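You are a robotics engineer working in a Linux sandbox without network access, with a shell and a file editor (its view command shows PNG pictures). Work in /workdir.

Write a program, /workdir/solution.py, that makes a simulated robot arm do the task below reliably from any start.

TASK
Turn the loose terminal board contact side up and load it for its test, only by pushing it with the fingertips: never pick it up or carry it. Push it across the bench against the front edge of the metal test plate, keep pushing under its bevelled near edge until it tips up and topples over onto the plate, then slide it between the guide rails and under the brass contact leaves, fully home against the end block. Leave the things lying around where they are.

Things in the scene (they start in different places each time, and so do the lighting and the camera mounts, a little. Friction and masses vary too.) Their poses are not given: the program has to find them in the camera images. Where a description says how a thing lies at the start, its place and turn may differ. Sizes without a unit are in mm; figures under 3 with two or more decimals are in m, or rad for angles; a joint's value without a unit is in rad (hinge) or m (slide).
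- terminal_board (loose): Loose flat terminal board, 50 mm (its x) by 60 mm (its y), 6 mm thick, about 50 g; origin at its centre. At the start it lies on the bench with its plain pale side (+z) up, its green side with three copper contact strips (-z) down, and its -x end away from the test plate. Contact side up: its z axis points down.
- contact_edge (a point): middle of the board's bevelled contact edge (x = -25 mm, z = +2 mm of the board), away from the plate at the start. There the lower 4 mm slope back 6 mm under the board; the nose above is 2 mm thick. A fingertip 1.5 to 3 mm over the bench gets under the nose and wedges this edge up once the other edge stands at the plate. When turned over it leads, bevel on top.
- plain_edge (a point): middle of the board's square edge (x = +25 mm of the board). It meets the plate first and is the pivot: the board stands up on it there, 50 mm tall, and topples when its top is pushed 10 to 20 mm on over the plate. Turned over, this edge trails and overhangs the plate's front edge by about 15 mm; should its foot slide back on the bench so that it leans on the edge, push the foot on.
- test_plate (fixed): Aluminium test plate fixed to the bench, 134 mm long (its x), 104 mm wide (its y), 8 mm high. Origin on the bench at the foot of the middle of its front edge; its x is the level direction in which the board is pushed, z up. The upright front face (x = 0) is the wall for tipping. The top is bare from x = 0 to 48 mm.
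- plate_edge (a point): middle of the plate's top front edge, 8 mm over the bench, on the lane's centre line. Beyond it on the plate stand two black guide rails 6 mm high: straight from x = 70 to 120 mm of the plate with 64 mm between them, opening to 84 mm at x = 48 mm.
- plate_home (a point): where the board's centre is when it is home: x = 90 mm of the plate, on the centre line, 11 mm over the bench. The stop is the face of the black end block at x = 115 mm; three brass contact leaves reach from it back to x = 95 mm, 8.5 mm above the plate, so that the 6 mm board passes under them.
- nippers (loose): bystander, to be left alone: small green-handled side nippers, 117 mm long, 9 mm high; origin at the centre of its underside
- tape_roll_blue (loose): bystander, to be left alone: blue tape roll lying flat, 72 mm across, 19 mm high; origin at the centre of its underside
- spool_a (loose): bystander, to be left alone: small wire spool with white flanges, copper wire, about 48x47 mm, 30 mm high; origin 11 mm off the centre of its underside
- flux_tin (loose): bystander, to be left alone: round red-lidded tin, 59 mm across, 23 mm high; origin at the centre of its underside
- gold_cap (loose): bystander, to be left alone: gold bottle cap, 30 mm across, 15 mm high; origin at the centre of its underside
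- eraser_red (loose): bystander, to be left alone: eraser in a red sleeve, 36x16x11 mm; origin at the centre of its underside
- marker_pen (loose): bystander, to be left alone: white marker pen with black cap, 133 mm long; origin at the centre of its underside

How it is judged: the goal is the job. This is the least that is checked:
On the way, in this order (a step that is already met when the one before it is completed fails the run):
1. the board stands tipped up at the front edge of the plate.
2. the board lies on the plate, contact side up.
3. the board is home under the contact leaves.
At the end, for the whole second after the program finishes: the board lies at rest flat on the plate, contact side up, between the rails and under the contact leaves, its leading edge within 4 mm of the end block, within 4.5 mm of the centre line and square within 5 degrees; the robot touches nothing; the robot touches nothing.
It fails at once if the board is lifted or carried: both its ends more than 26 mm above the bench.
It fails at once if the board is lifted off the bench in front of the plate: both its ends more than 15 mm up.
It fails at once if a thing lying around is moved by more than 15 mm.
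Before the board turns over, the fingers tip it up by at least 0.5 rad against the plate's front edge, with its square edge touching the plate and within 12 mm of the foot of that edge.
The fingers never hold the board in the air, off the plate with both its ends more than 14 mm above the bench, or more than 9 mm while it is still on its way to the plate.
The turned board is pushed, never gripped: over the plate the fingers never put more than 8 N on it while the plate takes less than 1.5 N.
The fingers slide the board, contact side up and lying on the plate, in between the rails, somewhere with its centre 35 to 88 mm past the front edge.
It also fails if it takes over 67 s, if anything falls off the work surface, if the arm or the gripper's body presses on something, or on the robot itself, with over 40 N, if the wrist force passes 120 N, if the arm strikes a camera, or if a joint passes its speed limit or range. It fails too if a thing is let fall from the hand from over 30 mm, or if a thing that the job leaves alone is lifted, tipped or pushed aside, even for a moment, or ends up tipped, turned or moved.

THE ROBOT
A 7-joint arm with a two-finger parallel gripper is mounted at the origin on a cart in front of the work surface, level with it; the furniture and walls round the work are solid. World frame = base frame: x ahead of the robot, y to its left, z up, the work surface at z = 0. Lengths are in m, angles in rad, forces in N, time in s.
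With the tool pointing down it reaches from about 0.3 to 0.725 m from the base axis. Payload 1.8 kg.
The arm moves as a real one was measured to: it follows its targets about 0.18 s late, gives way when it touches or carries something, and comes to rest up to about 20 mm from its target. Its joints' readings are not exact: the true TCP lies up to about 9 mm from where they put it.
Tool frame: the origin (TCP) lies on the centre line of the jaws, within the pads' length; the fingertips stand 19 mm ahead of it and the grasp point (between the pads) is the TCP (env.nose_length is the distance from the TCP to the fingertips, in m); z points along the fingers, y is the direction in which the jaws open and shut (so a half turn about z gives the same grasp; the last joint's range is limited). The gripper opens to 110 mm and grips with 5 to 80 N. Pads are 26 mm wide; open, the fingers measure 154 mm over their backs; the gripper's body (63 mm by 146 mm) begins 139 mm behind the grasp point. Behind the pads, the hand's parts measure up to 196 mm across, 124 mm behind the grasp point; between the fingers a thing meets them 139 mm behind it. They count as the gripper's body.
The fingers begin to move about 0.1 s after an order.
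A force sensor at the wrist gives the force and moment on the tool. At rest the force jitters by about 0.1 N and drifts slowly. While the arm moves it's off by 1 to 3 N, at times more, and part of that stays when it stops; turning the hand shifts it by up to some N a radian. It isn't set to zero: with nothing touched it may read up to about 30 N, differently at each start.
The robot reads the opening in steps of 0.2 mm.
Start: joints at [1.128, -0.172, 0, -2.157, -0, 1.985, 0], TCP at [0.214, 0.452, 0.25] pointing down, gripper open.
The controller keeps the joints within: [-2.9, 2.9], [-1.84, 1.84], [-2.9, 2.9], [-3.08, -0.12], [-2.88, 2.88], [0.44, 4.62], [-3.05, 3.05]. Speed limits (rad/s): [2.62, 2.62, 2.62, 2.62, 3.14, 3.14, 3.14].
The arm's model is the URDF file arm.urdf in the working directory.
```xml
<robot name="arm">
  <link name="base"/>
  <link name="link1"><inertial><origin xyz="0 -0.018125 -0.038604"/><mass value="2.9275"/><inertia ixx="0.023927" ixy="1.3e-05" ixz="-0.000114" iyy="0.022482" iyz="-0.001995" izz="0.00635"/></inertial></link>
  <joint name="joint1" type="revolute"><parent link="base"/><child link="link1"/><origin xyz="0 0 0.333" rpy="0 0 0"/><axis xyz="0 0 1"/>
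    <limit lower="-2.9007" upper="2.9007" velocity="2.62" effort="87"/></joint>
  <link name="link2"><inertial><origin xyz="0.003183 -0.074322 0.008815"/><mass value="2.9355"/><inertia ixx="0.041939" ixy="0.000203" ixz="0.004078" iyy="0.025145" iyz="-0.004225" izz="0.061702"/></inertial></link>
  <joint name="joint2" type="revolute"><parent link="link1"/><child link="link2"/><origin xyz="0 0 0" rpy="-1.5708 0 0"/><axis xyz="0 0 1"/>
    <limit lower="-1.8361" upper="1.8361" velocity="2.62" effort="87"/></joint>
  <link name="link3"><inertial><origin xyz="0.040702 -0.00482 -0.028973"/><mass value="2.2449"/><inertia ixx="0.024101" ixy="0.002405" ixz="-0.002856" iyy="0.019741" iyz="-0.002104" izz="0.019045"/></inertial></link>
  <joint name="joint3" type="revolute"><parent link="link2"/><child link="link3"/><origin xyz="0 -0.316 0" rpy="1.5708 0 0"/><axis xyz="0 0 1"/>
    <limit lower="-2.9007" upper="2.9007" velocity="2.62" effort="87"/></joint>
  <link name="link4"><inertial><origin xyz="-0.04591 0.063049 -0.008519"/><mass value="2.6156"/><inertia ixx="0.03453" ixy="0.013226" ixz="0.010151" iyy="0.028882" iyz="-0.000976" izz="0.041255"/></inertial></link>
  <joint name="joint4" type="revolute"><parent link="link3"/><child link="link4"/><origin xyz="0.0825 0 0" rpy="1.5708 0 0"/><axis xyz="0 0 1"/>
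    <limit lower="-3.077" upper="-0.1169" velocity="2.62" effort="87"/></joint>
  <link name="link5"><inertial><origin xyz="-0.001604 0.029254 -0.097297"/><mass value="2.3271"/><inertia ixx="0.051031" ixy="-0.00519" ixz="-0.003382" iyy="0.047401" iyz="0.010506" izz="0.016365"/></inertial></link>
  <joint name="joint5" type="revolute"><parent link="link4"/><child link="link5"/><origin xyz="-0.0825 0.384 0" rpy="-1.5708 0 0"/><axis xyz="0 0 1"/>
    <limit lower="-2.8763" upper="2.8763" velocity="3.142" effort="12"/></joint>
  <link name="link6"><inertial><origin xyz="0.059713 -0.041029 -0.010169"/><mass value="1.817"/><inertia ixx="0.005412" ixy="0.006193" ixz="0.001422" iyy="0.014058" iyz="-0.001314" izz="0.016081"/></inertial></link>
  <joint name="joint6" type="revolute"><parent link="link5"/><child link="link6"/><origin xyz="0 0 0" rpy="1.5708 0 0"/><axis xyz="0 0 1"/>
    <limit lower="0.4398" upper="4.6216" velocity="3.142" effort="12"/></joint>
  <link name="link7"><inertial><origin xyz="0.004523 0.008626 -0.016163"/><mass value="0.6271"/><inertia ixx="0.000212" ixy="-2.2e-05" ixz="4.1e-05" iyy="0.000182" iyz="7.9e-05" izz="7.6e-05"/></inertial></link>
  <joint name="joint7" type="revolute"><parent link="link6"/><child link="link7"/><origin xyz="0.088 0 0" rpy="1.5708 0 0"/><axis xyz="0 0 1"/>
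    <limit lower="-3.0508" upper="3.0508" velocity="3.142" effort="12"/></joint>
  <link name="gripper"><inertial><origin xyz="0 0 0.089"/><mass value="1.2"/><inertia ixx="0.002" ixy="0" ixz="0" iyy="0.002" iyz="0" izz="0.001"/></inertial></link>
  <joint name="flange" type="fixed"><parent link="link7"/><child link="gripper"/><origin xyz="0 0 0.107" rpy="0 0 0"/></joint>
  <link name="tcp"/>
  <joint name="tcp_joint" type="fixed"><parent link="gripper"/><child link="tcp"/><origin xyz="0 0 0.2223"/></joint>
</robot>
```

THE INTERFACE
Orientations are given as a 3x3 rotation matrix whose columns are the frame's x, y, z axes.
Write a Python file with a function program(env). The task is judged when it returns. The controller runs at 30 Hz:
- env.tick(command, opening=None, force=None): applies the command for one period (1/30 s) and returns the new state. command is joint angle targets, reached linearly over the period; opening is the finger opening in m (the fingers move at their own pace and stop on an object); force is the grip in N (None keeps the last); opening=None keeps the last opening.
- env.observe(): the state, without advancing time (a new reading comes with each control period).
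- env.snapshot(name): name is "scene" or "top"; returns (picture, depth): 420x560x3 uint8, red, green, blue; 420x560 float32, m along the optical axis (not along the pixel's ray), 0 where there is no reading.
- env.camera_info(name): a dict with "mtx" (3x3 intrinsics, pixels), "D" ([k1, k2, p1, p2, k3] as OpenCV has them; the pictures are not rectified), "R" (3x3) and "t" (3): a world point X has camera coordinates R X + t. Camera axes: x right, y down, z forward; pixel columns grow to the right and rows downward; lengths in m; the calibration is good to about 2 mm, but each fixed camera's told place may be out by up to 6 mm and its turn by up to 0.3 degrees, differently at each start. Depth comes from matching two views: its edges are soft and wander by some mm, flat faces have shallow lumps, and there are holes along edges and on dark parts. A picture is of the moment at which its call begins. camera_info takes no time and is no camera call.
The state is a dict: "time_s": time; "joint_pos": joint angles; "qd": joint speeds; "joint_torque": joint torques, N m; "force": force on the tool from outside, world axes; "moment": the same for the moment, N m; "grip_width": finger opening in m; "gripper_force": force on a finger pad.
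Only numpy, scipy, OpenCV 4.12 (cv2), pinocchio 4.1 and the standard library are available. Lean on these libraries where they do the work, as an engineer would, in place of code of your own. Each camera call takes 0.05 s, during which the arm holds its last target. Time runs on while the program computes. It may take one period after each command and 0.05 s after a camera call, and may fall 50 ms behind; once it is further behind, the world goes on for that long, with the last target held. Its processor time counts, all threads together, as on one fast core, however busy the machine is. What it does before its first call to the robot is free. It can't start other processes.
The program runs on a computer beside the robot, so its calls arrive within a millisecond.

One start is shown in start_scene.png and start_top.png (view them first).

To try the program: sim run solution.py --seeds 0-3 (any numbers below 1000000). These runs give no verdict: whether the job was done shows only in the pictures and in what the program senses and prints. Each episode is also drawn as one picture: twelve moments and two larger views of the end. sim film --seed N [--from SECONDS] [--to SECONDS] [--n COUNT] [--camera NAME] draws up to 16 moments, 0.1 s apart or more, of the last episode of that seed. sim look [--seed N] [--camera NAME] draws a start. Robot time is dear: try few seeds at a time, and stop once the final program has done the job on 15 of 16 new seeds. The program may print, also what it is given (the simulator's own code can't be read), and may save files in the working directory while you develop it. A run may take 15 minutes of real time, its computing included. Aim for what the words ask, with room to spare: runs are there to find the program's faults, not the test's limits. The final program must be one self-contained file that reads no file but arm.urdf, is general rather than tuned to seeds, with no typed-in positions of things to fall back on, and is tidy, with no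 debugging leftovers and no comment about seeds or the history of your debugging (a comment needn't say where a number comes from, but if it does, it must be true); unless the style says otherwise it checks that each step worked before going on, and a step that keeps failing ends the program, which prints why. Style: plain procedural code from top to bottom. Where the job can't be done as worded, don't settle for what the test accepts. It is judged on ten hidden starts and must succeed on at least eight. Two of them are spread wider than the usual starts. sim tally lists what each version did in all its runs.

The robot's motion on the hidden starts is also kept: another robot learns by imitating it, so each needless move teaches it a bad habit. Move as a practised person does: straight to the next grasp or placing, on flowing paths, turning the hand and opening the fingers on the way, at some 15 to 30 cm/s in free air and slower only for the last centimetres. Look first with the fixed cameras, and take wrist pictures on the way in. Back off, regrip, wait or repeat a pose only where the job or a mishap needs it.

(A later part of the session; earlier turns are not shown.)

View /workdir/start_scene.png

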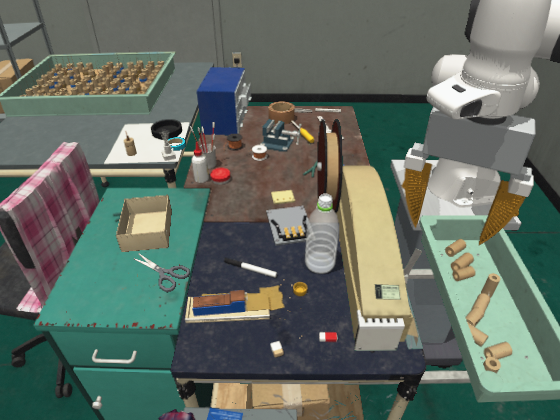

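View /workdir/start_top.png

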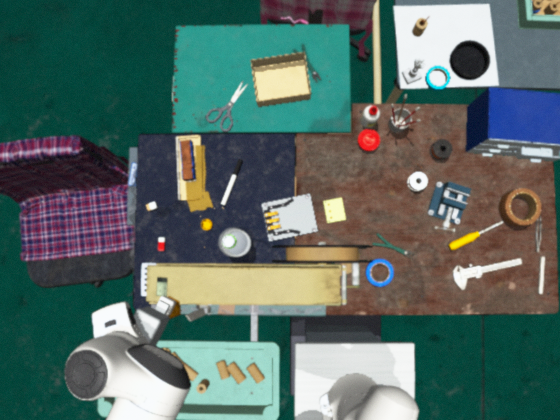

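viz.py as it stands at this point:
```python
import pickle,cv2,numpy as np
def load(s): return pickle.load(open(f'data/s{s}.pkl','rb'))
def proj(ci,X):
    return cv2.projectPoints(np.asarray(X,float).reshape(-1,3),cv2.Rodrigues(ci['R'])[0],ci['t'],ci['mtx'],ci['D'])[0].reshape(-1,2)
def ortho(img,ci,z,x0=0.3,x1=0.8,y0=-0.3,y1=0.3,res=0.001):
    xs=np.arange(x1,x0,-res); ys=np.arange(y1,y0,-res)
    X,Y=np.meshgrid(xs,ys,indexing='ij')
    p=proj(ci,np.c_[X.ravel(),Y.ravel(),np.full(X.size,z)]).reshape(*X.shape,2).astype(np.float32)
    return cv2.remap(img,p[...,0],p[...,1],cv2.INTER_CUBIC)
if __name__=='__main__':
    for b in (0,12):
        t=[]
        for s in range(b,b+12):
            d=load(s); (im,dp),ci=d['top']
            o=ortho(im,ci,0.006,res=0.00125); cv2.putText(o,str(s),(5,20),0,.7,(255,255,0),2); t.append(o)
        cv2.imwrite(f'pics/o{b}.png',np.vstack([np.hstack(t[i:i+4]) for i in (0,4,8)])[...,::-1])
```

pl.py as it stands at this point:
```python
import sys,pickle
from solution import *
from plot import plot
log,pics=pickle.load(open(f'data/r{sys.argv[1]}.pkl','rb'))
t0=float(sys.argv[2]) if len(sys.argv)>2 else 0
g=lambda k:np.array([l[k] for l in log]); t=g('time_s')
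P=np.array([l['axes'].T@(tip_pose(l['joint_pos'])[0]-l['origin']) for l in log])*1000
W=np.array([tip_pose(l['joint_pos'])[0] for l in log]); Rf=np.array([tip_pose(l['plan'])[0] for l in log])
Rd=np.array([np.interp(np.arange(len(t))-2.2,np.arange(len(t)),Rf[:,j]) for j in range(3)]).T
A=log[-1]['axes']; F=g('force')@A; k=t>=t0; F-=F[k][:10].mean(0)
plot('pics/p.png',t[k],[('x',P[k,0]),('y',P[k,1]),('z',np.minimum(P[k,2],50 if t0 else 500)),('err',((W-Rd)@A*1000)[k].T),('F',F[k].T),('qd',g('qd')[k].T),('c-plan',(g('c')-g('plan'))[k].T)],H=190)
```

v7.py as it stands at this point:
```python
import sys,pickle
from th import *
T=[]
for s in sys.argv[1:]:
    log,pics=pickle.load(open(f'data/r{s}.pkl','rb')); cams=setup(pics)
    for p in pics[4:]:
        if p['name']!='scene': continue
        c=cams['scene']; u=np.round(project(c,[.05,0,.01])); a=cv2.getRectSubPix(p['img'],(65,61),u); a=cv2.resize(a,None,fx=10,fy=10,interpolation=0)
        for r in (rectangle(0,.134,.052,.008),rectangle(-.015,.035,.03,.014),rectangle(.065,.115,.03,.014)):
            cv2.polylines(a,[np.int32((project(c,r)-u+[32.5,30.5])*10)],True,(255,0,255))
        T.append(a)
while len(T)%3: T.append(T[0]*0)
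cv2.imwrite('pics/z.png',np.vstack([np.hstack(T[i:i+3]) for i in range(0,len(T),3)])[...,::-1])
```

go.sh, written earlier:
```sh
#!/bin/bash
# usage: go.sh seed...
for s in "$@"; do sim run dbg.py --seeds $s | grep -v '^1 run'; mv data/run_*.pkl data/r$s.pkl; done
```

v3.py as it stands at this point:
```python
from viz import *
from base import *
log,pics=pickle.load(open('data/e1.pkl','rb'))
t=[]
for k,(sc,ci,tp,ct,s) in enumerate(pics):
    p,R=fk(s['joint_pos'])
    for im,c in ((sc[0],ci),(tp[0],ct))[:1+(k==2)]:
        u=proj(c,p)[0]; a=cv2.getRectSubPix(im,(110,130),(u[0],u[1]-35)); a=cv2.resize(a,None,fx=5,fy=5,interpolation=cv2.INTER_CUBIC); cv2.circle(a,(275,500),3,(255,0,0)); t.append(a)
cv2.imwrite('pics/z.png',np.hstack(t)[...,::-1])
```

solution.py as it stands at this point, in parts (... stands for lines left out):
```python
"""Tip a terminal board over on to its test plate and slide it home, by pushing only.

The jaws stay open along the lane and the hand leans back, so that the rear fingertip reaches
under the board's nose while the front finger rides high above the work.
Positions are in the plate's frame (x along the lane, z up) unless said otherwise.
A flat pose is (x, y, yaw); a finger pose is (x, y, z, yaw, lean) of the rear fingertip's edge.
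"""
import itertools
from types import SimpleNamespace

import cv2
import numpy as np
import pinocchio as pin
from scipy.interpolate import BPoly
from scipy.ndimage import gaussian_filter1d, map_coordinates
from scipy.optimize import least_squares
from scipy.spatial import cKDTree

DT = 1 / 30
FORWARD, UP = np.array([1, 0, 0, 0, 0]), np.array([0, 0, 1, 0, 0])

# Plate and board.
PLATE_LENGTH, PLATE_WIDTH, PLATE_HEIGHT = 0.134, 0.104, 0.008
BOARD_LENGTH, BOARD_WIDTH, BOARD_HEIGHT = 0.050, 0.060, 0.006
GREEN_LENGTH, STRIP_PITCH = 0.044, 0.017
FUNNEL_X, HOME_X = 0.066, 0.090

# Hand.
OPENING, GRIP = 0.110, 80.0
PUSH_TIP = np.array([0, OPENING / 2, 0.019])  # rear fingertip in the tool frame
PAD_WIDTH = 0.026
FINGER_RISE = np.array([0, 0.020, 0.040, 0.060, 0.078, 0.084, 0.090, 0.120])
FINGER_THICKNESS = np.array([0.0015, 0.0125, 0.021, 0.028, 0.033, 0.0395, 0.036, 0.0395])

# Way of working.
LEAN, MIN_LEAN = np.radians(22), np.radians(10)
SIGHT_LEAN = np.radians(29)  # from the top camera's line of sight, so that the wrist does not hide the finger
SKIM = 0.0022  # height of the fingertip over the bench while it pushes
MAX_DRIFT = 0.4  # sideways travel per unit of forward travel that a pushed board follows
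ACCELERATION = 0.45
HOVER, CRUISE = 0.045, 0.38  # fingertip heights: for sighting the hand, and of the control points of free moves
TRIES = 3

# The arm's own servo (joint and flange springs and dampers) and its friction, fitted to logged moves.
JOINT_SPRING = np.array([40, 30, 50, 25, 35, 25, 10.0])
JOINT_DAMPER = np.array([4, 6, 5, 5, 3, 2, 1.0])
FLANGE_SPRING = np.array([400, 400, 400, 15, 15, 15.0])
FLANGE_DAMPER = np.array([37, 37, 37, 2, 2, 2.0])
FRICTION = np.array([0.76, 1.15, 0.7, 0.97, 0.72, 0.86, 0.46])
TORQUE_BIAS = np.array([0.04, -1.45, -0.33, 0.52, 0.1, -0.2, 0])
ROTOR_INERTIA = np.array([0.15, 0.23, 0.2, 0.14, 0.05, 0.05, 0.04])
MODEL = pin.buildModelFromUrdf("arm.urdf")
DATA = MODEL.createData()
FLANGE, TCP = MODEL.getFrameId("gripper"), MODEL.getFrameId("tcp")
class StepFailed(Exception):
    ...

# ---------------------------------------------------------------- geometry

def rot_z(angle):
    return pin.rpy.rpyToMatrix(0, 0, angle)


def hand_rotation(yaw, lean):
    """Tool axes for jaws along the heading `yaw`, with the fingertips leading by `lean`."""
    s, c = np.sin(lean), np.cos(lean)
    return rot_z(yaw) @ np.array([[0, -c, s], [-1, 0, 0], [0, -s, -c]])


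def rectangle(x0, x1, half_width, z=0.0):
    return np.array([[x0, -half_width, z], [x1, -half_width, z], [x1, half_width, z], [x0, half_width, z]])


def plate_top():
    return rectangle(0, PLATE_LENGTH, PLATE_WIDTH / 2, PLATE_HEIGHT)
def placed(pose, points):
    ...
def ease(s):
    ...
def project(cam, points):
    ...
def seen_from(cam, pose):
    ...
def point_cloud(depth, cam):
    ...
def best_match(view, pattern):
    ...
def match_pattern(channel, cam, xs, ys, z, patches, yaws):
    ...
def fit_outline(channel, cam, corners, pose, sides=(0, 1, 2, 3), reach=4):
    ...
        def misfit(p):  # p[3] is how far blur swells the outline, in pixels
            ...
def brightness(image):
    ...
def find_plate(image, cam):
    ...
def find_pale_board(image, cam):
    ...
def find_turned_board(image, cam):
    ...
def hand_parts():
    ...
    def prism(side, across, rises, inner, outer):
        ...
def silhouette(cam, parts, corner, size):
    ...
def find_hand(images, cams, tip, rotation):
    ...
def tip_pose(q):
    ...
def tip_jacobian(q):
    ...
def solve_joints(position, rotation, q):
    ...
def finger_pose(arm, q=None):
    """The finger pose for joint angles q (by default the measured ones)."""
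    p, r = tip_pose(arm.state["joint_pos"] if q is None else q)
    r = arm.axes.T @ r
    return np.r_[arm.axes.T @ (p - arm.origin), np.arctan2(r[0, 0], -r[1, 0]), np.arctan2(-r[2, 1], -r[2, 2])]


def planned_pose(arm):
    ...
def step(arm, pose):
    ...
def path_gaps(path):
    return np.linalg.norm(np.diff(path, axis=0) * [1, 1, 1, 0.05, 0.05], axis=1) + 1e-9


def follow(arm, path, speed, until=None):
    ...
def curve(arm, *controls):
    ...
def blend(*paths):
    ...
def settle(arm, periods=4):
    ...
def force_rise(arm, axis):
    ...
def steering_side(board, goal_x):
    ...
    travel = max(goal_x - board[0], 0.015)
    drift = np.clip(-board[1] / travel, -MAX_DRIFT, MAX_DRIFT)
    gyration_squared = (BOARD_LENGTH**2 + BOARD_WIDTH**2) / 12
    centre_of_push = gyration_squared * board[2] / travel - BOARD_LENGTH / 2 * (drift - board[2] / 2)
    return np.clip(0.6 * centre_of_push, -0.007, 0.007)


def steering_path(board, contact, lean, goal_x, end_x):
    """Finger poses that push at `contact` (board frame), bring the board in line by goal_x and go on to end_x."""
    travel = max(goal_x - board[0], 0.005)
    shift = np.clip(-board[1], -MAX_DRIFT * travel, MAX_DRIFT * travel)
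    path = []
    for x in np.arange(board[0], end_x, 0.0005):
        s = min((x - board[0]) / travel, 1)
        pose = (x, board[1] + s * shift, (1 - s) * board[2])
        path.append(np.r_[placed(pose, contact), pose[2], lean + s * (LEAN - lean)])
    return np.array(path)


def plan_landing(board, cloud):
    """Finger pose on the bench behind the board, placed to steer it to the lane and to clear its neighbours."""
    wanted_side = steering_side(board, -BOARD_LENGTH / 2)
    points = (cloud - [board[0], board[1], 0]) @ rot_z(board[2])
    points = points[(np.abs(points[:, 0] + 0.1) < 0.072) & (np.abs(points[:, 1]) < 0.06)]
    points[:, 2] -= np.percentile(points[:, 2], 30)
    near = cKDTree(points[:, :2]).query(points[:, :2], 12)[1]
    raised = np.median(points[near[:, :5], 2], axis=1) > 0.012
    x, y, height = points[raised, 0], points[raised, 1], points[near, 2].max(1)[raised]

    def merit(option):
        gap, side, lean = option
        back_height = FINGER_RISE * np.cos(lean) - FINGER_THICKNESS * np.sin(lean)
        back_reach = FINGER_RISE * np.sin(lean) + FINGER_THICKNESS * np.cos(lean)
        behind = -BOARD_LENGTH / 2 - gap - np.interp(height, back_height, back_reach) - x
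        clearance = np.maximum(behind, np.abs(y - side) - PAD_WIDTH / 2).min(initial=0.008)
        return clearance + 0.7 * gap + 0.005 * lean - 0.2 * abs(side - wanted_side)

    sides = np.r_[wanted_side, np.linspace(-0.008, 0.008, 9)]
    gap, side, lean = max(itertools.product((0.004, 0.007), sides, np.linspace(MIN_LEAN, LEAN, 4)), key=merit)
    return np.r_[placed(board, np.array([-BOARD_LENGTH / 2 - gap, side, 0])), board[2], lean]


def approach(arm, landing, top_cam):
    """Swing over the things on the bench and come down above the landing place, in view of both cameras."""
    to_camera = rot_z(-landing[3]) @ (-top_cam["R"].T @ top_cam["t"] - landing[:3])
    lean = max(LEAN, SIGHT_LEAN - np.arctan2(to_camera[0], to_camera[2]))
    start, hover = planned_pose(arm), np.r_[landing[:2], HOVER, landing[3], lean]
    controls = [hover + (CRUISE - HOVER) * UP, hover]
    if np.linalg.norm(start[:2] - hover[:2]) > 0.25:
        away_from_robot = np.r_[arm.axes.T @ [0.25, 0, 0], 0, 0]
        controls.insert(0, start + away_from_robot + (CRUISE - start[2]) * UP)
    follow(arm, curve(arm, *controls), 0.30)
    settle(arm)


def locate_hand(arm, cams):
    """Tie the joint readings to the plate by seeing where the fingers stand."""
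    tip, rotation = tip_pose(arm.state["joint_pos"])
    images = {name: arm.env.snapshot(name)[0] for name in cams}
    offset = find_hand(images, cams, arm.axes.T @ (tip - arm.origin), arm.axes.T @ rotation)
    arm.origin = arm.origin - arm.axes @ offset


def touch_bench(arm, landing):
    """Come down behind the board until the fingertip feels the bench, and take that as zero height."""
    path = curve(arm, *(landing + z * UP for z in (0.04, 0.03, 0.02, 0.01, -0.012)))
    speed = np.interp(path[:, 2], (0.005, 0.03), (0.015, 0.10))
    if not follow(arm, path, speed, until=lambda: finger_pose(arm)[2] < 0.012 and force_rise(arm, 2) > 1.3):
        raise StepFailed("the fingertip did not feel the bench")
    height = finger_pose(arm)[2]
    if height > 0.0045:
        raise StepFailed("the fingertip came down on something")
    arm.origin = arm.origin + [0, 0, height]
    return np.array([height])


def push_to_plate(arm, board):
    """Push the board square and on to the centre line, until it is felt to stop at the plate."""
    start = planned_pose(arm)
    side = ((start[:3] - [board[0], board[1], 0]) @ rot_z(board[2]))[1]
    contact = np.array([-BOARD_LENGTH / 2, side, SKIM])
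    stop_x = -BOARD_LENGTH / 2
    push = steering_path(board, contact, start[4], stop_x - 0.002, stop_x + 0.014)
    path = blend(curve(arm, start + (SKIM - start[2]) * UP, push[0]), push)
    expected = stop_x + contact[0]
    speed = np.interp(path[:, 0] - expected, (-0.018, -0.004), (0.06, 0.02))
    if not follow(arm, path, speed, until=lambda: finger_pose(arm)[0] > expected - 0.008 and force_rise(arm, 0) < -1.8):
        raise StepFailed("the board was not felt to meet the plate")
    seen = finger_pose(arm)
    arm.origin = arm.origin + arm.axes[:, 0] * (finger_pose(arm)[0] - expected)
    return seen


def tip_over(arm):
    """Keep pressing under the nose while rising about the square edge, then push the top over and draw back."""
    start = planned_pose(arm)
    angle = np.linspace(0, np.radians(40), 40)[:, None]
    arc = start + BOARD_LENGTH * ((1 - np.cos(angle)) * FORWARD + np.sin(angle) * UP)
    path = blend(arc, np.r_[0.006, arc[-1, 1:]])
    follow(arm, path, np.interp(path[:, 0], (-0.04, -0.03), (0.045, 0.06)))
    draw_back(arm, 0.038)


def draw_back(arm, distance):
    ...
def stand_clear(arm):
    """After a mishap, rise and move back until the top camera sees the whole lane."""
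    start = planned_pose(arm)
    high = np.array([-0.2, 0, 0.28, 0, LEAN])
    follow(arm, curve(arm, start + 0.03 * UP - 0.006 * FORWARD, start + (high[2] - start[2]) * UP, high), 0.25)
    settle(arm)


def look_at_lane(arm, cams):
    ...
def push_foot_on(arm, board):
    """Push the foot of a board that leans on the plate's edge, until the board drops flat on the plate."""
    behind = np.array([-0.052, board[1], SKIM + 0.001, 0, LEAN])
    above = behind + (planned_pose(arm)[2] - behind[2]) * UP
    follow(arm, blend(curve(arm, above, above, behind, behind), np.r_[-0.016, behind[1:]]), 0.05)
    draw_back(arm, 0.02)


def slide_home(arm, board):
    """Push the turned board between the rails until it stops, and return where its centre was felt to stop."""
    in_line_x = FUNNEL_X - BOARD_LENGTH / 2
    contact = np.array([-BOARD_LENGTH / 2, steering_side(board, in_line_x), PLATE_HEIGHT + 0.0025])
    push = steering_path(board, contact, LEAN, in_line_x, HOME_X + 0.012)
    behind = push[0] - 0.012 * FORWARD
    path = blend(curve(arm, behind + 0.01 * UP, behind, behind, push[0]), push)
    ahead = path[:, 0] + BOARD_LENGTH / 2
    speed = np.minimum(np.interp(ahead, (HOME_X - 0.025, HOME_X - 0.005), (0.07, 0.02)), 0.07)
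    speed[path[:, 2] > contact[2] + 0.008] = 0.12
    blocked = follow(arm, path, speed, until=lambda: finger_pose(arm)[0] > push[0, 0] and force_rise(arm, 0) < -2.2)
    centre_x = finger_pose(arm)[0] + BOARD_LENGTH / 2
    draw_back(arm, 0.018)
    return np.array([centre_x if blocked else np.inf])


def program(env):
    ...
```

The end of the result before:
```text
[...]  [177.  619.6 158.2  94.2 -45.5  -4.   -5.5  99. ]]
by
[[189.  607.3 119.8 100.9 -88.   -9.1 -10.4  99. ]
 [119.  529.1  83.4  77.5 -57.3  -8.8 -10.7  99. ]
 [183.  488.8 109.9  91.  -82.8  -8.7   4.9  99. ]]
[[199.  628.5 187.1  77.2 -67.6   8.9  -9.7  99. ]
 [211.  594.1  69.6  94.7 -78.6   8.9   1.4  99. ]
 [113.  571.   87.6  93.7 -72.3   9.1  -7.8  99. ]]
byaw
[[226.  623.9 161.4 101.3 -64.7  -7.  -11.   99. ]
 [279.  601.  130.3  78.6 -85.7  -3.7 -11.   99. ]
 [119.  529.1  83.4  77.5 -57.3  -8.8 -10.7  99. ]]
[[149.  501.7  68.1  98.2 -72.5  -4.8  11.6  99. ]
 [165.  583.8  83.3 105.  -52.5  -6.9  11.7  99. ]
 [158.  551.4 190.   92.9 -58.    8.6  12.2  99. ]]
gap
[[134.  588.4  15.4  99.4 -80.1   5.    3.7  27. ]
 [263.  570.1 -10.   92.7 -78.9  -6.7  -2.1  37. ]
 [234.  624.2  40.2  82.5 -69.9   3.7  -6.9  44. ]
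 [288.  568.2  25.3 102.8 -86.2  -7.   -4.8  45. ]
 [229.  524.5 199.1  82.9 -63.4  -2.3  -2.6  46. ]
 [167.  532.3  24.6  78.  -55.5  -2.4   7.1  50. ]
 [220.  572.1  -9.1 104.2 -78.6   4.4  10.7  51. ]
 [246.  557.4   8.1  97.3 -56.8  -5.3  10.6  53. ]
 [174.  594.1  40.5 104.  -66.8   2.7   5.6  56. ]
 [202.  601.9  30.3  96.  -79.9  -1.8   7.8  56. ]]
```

```bash
cd /workdir; cat > reel.py <<'E'
from viz import *
T=[]
for z in (0.125,0.24):
    o=np.mean([ortho(load(s)['top'][0][0],load(s)['top'][1],z,.32,.48,-.08,.40,.0004) for s in range(24)],0).astype(np.uint8).copy()
    for x in np.arange(.32,.48,.02): r=int((.48-x)/.0004); o[min(r,len(o)-1),::4]=255; cv2.putText(o,'%.2f'%x,(0,r),0,.5,(255,255,0))
    for y in np.arange(-.05,.4,.05): c=int((.4-y)/.0004); o[::4,c]=255; cv2.putText(o,'%.2f'%y,(c,12),0,.5,(255,255,0))
    T.append(o)
cv2.imwrite('pics/z.png',np.vstack(T)[...,::-1])
E
python reel.py
```

View /workdir/pics/z.png

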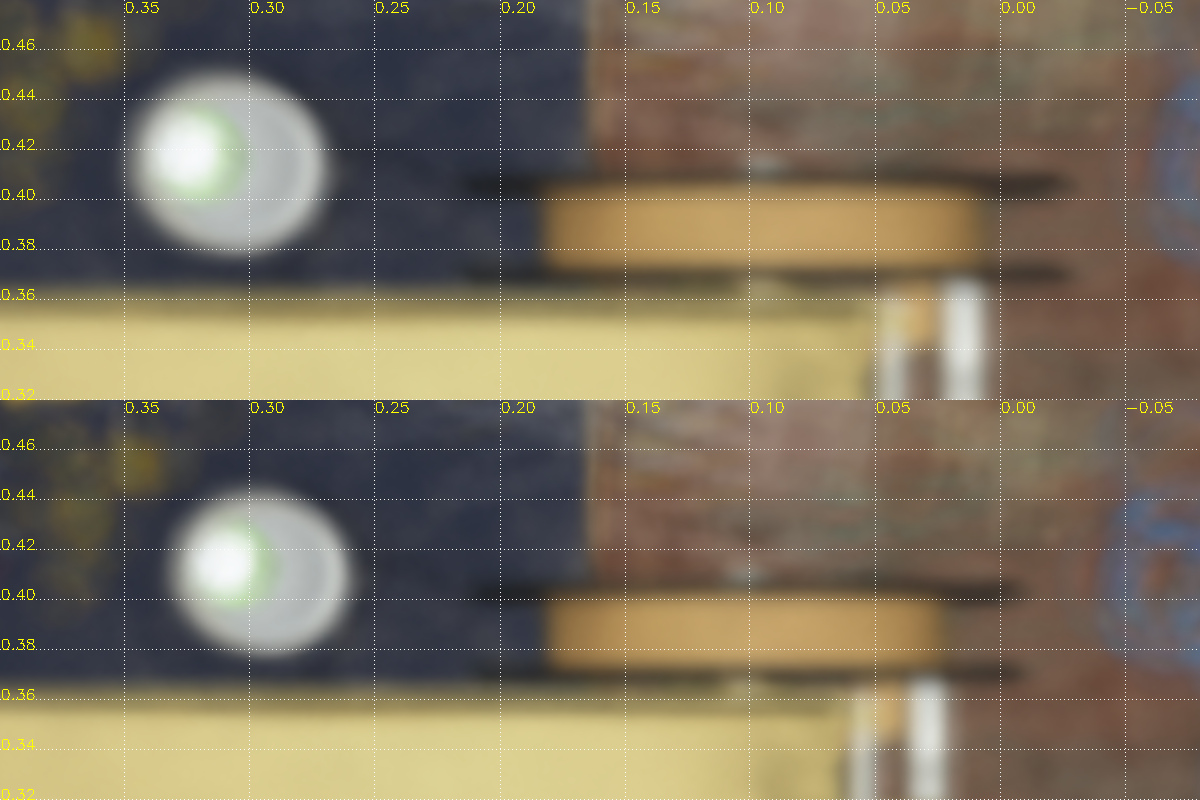

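```bash
cd /workdir; cat > clr.py <<'E'
import solution as S, sys
from solution import *; from viz import load
sv=np.load('data/survey.npy'); cam=load(0)['top'][1]
f,r=hand_parts(); pts=[np.vstack(f)]
for p in r:
    lo,hi=p.min(0),p.max(0); pts.append(np.array(list(itertools.product(*[np.linspace(a,b,n) for a,b,n in zip(lo,hi,(2,8,4))]))))
pts.append(np.array([[.045*np.cos(a),-.055+.045*np.sin(a),-z] for a in np.linspace(0,6.28,16) for z in (.241,.27,.3,.34)])); H=np.vstack(pts)
def dist(P):
    def cyl(ax,rad): return np.hypot(np.maximum(ax,0),np.maximum(rad,0))+np.minimum(np.maximum(ax,rad),0)
    rr=np.hypot(P[:,1]-.094,P[:,2]-.125)
    return min(cyl(np.abs(P[:,0]-.39)-.021,rr-.121).min(),cyl(np.abs(P[:,0]-.39)-.028,rr-.011).min()),cyl(P[:,2]-.205,np.hypot(P[:,0]-.414,P[:,1]-.315)-.036).min()
q0=np.array([1.128,-0.172,0,-2.157,0,1.985,0]); out=[]
for row in sv:
    p=row[1:4]/[1000,1000,57.3]; b=row[4:7]/[1000,1000,57.3]
    arm=SimpleNamespace(plan=[q0],origin=np.r_[p[:2],0],axes=rot_z(p[2]))
    land=np.r_[placed(b,np.array([-.032,steering_side(b,-.025),0])),b[2],LEAN]; got=[]
    S.follow=lambda a,path,*k,**kw: got.append(path); S.settle=lambda *a:0
    S.approach(arm,land,seen_from(cam,p))
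    paths=[got[0][::3],np.vstack([land,steering_path(b,np.array([-.025,0,.002]),LEAN,-.027,-.025)[::8]]),np.array([[x,0,z,0,LEAN] for x in np.linspace(-.05,.066,8) for z in (.01,.045)])]
    out.append([row[0]]+[1000*v for path in paths for v in np.min([dist(arm.origin+(ps[:3]+H@hand_rotation(*ps[3:]).T)@arm.axes.T) for ps in path],0)])
out=np.array(out); np.set_printoptions(precision=0,suppress=True)
for i,n in enumerate(['appr reel','appr bottle','push reel','push bottle','slide reel','slide bottle'],1): print(n,out[np.argsort(out[:,i])[:7]][:,[0,i]].astype(int).tolist())
E
python clr.py
```

```text
appr reel [[200, 1], [277, 7], [283, 11], [205, 23], [186, 25], [291, 25], [172, 27]]
appr bottle [[229, 93], [158, 93], [278, 95], [220, 95], [263, 95], [114, 95], [134, 95]]
push reel [[200, -4], [277, 0], [283, 1], [291, 4], [205, 9], [245, 13], [172, 22]]
push bottle [[229, 84], [232, 88], [218, 103], [158, 104], [267, 110], [128, 110], [166, 111]]
slide reel [[200, 0], [291, 6], [283, 9], [245, 14], [205, 15], [273, 16], [186, 19]]
slide bottle [[219, 10], [284, 13], [186, 23], [217, 29], [183, 31], [280, 33], [172, 36]]
```

```bash
cd /workdir; python - <<'E'
s=open('solution.py').read()
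def rep(a,b):
    global s
    assert a in s,a
    s=s.replace(a,b)
rep("a finger pose is (x, y, z, yaw, lean) of the rear fingertip's edge.","a finger pose is (x, y, z, yaw, lean, slant) of the rear fingertip's edge:\nlean tips the hand backwards, slant tips it to the right.")
rep("FORWARD, UP = np.array([1, 0, 0, 0, 0]), np.array([0, 0, 1, 0, 0])","FORWARD, LEFT, UP = np.eye(6)[:3]  # unit steps of a finger pose")
a=s.index("def hand_rotation("); b=s.index("def rectangle(")
s=s[:a]+'''def hand_rotation(yaw, lean, slant):
    return pin.rpy.rpyToMatrix(slant, -lean, yaw) @ UPRIGHT


'''+s[b:]
rep("PAD_WIDTH = ","UPRIGHT = np.array([[0, -1, 0], [-1, 0, 0], [0, 0, -1.0]])  # tool axes: pointing down, jaws along x\nPAD_WIDTH = ")
rep('''    r = arm.axes.T @ r
    return np.r_[arm.axes.T @ (p - arm.origin), np.arctan2(r[0, 0], -r[1, 0]), np.arctan2(-r[2, 1], -r[2, 2])]''','''    slant, pitch, yaw = pin.rpy.matrixToRpy(arm.axes.T @ r @ UPRIGHT.T)
    return np.r_[arm.axes.T @ (p - arm.origin), yaw, -pitch, slant]''')
rep("[1, 1, 1, 0.05, 0.05]","[1, 1, 1, 0.12, 0.12, 0.12]")
rep("LEAN, MIN_LEAN = np.radians(22), np.radians(10)","LEAN, MIN_LEAN, MAX_SLANT = np.radians([22, 10, 8])")
rep("def steering_path(board, contact, lean, goal_x, end_x)","def steering_path(board, contact, lean, slant, goal_x, end_x)")
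rep("lean + s * (LEAN - lean)])","lean + s * (LEAN - lean), slant])")
rep("board[2], lean]\n","board[2], lean, plan_slant(board, cloud)]\n")
rep('''def plan_landing(''','''def plan_slant(board, cloud):
    """Sideways tilt that keeps the gripper's body away from tall things beside the lane."""
    tall = cloud[(cloud[:, 2] > 0.10) & (cloud[:, 2] < 0.30)]
    beside = []
    for pose in (board, (0, 0, 0), (HOME_X, 0, 0)):
        x, y, _ = in_frame(pose, tall).T
        beside.extend(y[(x > -0.15) & (x < 0.10)])
    intrusions = [np.sort(np.r_[np.zeros(5), [SIDE_ROOM - side * y for y in beside if side * y > 0]])[-5]
                  for side in (1, -1)]  # the fifth nearest point on each side: the nearest may be strays
    return np.clip((intrusions[0] - intrusions[1]) / 0.17, -MAX_SLANT, MAX_SLANT)


def plan_landing(''')
rep("ACCELERATION = ","SIDE_ROOM = 0.072  # wanted between the hand's middle and anything tall\nACCELERATION = ")
rep('''def ease(''','''def in_frame(pose, points):
    return (points - [pose[0], pose[1], 0]) @ rot_z(pose[2])


def ease(''')
rep("(cloud - [board[0], board[1], 0]) @ rot_z(board[2])","in_frame(board, cloud)")
rep("((start[:3] - [board[0], board[1], 0]) @ rot_z(board[2]))[1]","in_frame(board, start[:3])[1]")
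rep("HOVER, landing[3], lean]","HOVER, landing[3], lean, landing[5]]")
rep("[hover + (CRUISE - HOVER) * UP, hover]","[hover + (CRUISE - HOVER) * (UP - 1.5 * hover[5] * LEFT), hover]")
rep("[0.25, 0, 0], 0, 0]","[0.25, 0, 0], 0, 0, 0]")
rep('''    height = finger_pose(arm)[2]
    if height > 0.0045:
        raise StepFailed("the fingertip came down on something")
''','''    height = finger_pose(arm)[2] - corner_drop(landing)
''')
rep('''def touch_bench(''','''def corner_drop(pose):
    """How far the slant puts the fingertip's lower corner below its middle."""
    return PAD_WIDTH / 2 * abs(np.sin(pose[5])) * np.cos(pose[4])


def touch_bench(''')
rep("side, SKIM])","side, SKIM + corner_drop(start) / 3])")
rep("steering_path(board, contact, start[4], stop_x","steering_path(board, contact, *start[4:], stop_x")
rep("start + (SKIM - start[2]) * UP","start + (contact[2] - start[2]) * UP")
rep("np.array([-0.2, 0, 0.28, 0, LEAN])","np.r_[-0.2, 0, 0.28, 0, LEAN, start[5]]")
rep('''    behind = np.array([-0.052, board[1], SKIM + 0.001, 0, LEAN])
    above = behind + (planned_pose(arm)[2] - behind[2]) * UP''','''    start = planned_pose(arm)
    behind = np.r_[-0.052, board[1], SKIM + 0.001, 0, LEAN, start[5]]
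    above = behind + (start[2] - behind[2]) * UP''')
rep('''    contact = np.array([-BOARD_LENGTH / 2, steering_side(board, in_line_x), PLATE_HEIGHT + 0.0025])
    push = steering_path(board, contact, LEAN, in''','''    start = planned_pose(arm)
    height = PLATE_HEIGHT + 0.0026 + corner_drop(start) / 3
    contact = np.array([-BOARD_LENGTH / 2, steering_side(board, in_line_x), height])
    push = steering_path(board, contact, LEAN, start[5], in''')
rep("force_rise(arm, 2) > 1.3","force_rise(arm, 2) > 1.6")
open('solution.py','w').write(s)
E
sed -i 's/t))-2.2/t))-3.2/' pl.py
./go.sh 200 283 219 134; python pl.py 200 3.3; python v7.py 200 283 219
```

View /workdir/pics/p.png

View /workdir/pics/z.png

```text
seed 200: ran (18.46 s, 0.17 s of it while the program computed)
  peaks (forces smoothed over 0.04 s; joint_speed as a share of its limit): {'wrist_N': 4.26, 'joint_speed': 0.35}
  printed:
    0.17 find_plate [ 462.1  107.2 1376. ] cpu 0.06
    0.23 find_pale_board [-66.7   0.5 -54.4] 
    0.23 plan_landing [-98.7   1.6   0.  -54.4 174.5 139.6] 
    top 0.93 scene 0.97 3.71 find_hand [-2.3  1.9  1.7] 
    4.94 touch_bench [1.9] cpu 0.04
    6.47 push_to_plate [-49.6  -0.7   2.4   1.2 383.1 138.7] cpu 0.05
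    8.74 tip_over None cpu 0.07
    1.0 0.72 8.79 find_turned_board ['[  81.5   -0.1 -418.9]', 'False'] 
    13.76 slide_home [inf] cpu 0.15
    0.96 0.55 13.81 find_turned_board ['[ 72.4  13.5 209.4]', 'False'] 
    Sliding the board, try 1: it stopped 18 mm short of home
    17.11 slide_home [inf] cpu 0.11
    0.29 0.24 Stopped: the board does not lie contact side up on the plate
seed 200 drawn, picture: /workdir/pics/film_38_200.png
seed 283: ran (12.85 s, 0.12 s of it while the program computed)
  peaks (forces smoothed over 0.04 s; joint_speed as a share of its limit): {'wrist_N': 4.32, 'joint_speed': 0.26}
  printed:
    0.16 find_plate [ 491.   122.2 1271.1] cpu 0.06
    0.22 find_pale_board [-63.6  -1.8 -45.9] 
    0.22 plan_landing [-95.6  -1.8   0.  -45.9 384.  139.6] 
    top 0.96 scene 0.94 3.65 find_hand [ 2.9  1.3 -0.3] 
    4.88 touch_bench [-0.5] cpu 0.05
    6.15 push_to_plate [-50.2  -1.7   2.5   0.6 383.7 138.8] cpu 0.05
    8.45 tip_over None cpu 0.08
    0.86 0.75 8.50 find_turned_board ['[ 9.1 -0.7  0. ]', 'False'] 
    11.50 slide_home [90.2] cpu 0.12
    0.84 0.71 11.55 find_turned_board ['[90.4 -0.6  0. ]', 'False'] 
    Done: the board is home, contact side up
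seed 283 drawn, picture: /workdir/pics/film_39_283.png
seed 219: ran (13.34 s, 0.11 s of it while the program computed)
  peaks (forces smoothed over 0.04 s; joint_speed as a share of its limit): {'wrist_N': 3.88, 'joint_speed': 0.25}
  printed:
    0.16 find_plate [ 494.1  115.8 1868.4] cpu 0.06
    0.21 find_pale_board [ -83.6    5.9 -133. ] 
    0.21 plan_landing [-115.3    9.9    0.  -133.   384.   139.6] 
    top 0.95 scene 0.97 3.64 find_hand [12.1 -0.2 -1. ] 
    4.94 touch_bench [-1.1] cpu 0.05
    6.64 push_to_plate [-50.2  -0.5   2.5  -0.3 383.  137.9] cpu 0.07
    8.91 tip_over None cpu 0.08
    0.83 0.72 8.96 find_turned_board ['[9.3 1.4 0. ]', 'False'] 
    11.99 slide_home [89.7] cpu 0.12
    0.82 0.7 12.04 find_turned_board ['[89.7  1.3  0. ]', 'False'] 
    Done: the board is home, contact side up
seed 219 drawn, picture: /workdir/pics/film_40_219.png
seed 134: ran (13.76 s, 0.12 s of it while the program computed)
  peaks (forces smoothed over 0.04 s; joint_speed as a share of its limit): {'wrist_N': 4.76, 'joint_speed': 0.25}
  printed:
    0.16 find_plate [ 585.3    6.6 1738.6] cpu 0.06
    0.23 find_pale_board [-79.8   5.2  63.4] 
    0.23 plan_landing [-112.3   11.1    0.    63.4  244.3    0. ] 
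    top 0.91 scene 0.96 3.96 find_hand [3.5 2.3 1.2] 
    5.16 touch_bench [3.] cpu 0.05
    6.92 push_to_plate [-49.6   7.5   2.1   0.9 381.1  -1.9] cpu 0.07
    9.16 tip_over None cpu 0.08
    0.89 0.77 9.21 find_turned_board ['[10.4 -0.   0. ]', 'False'] 
    12.41 slide_home [90.7] cpu 0.12
    0.9 0.76 12.46 find_turned_board ['[90.3  0.8  0. ]', 'False'] 
    Done: the board is home, contact side up
seed 134 drawn, picture: /workdir/pics/film_41_134.png
```

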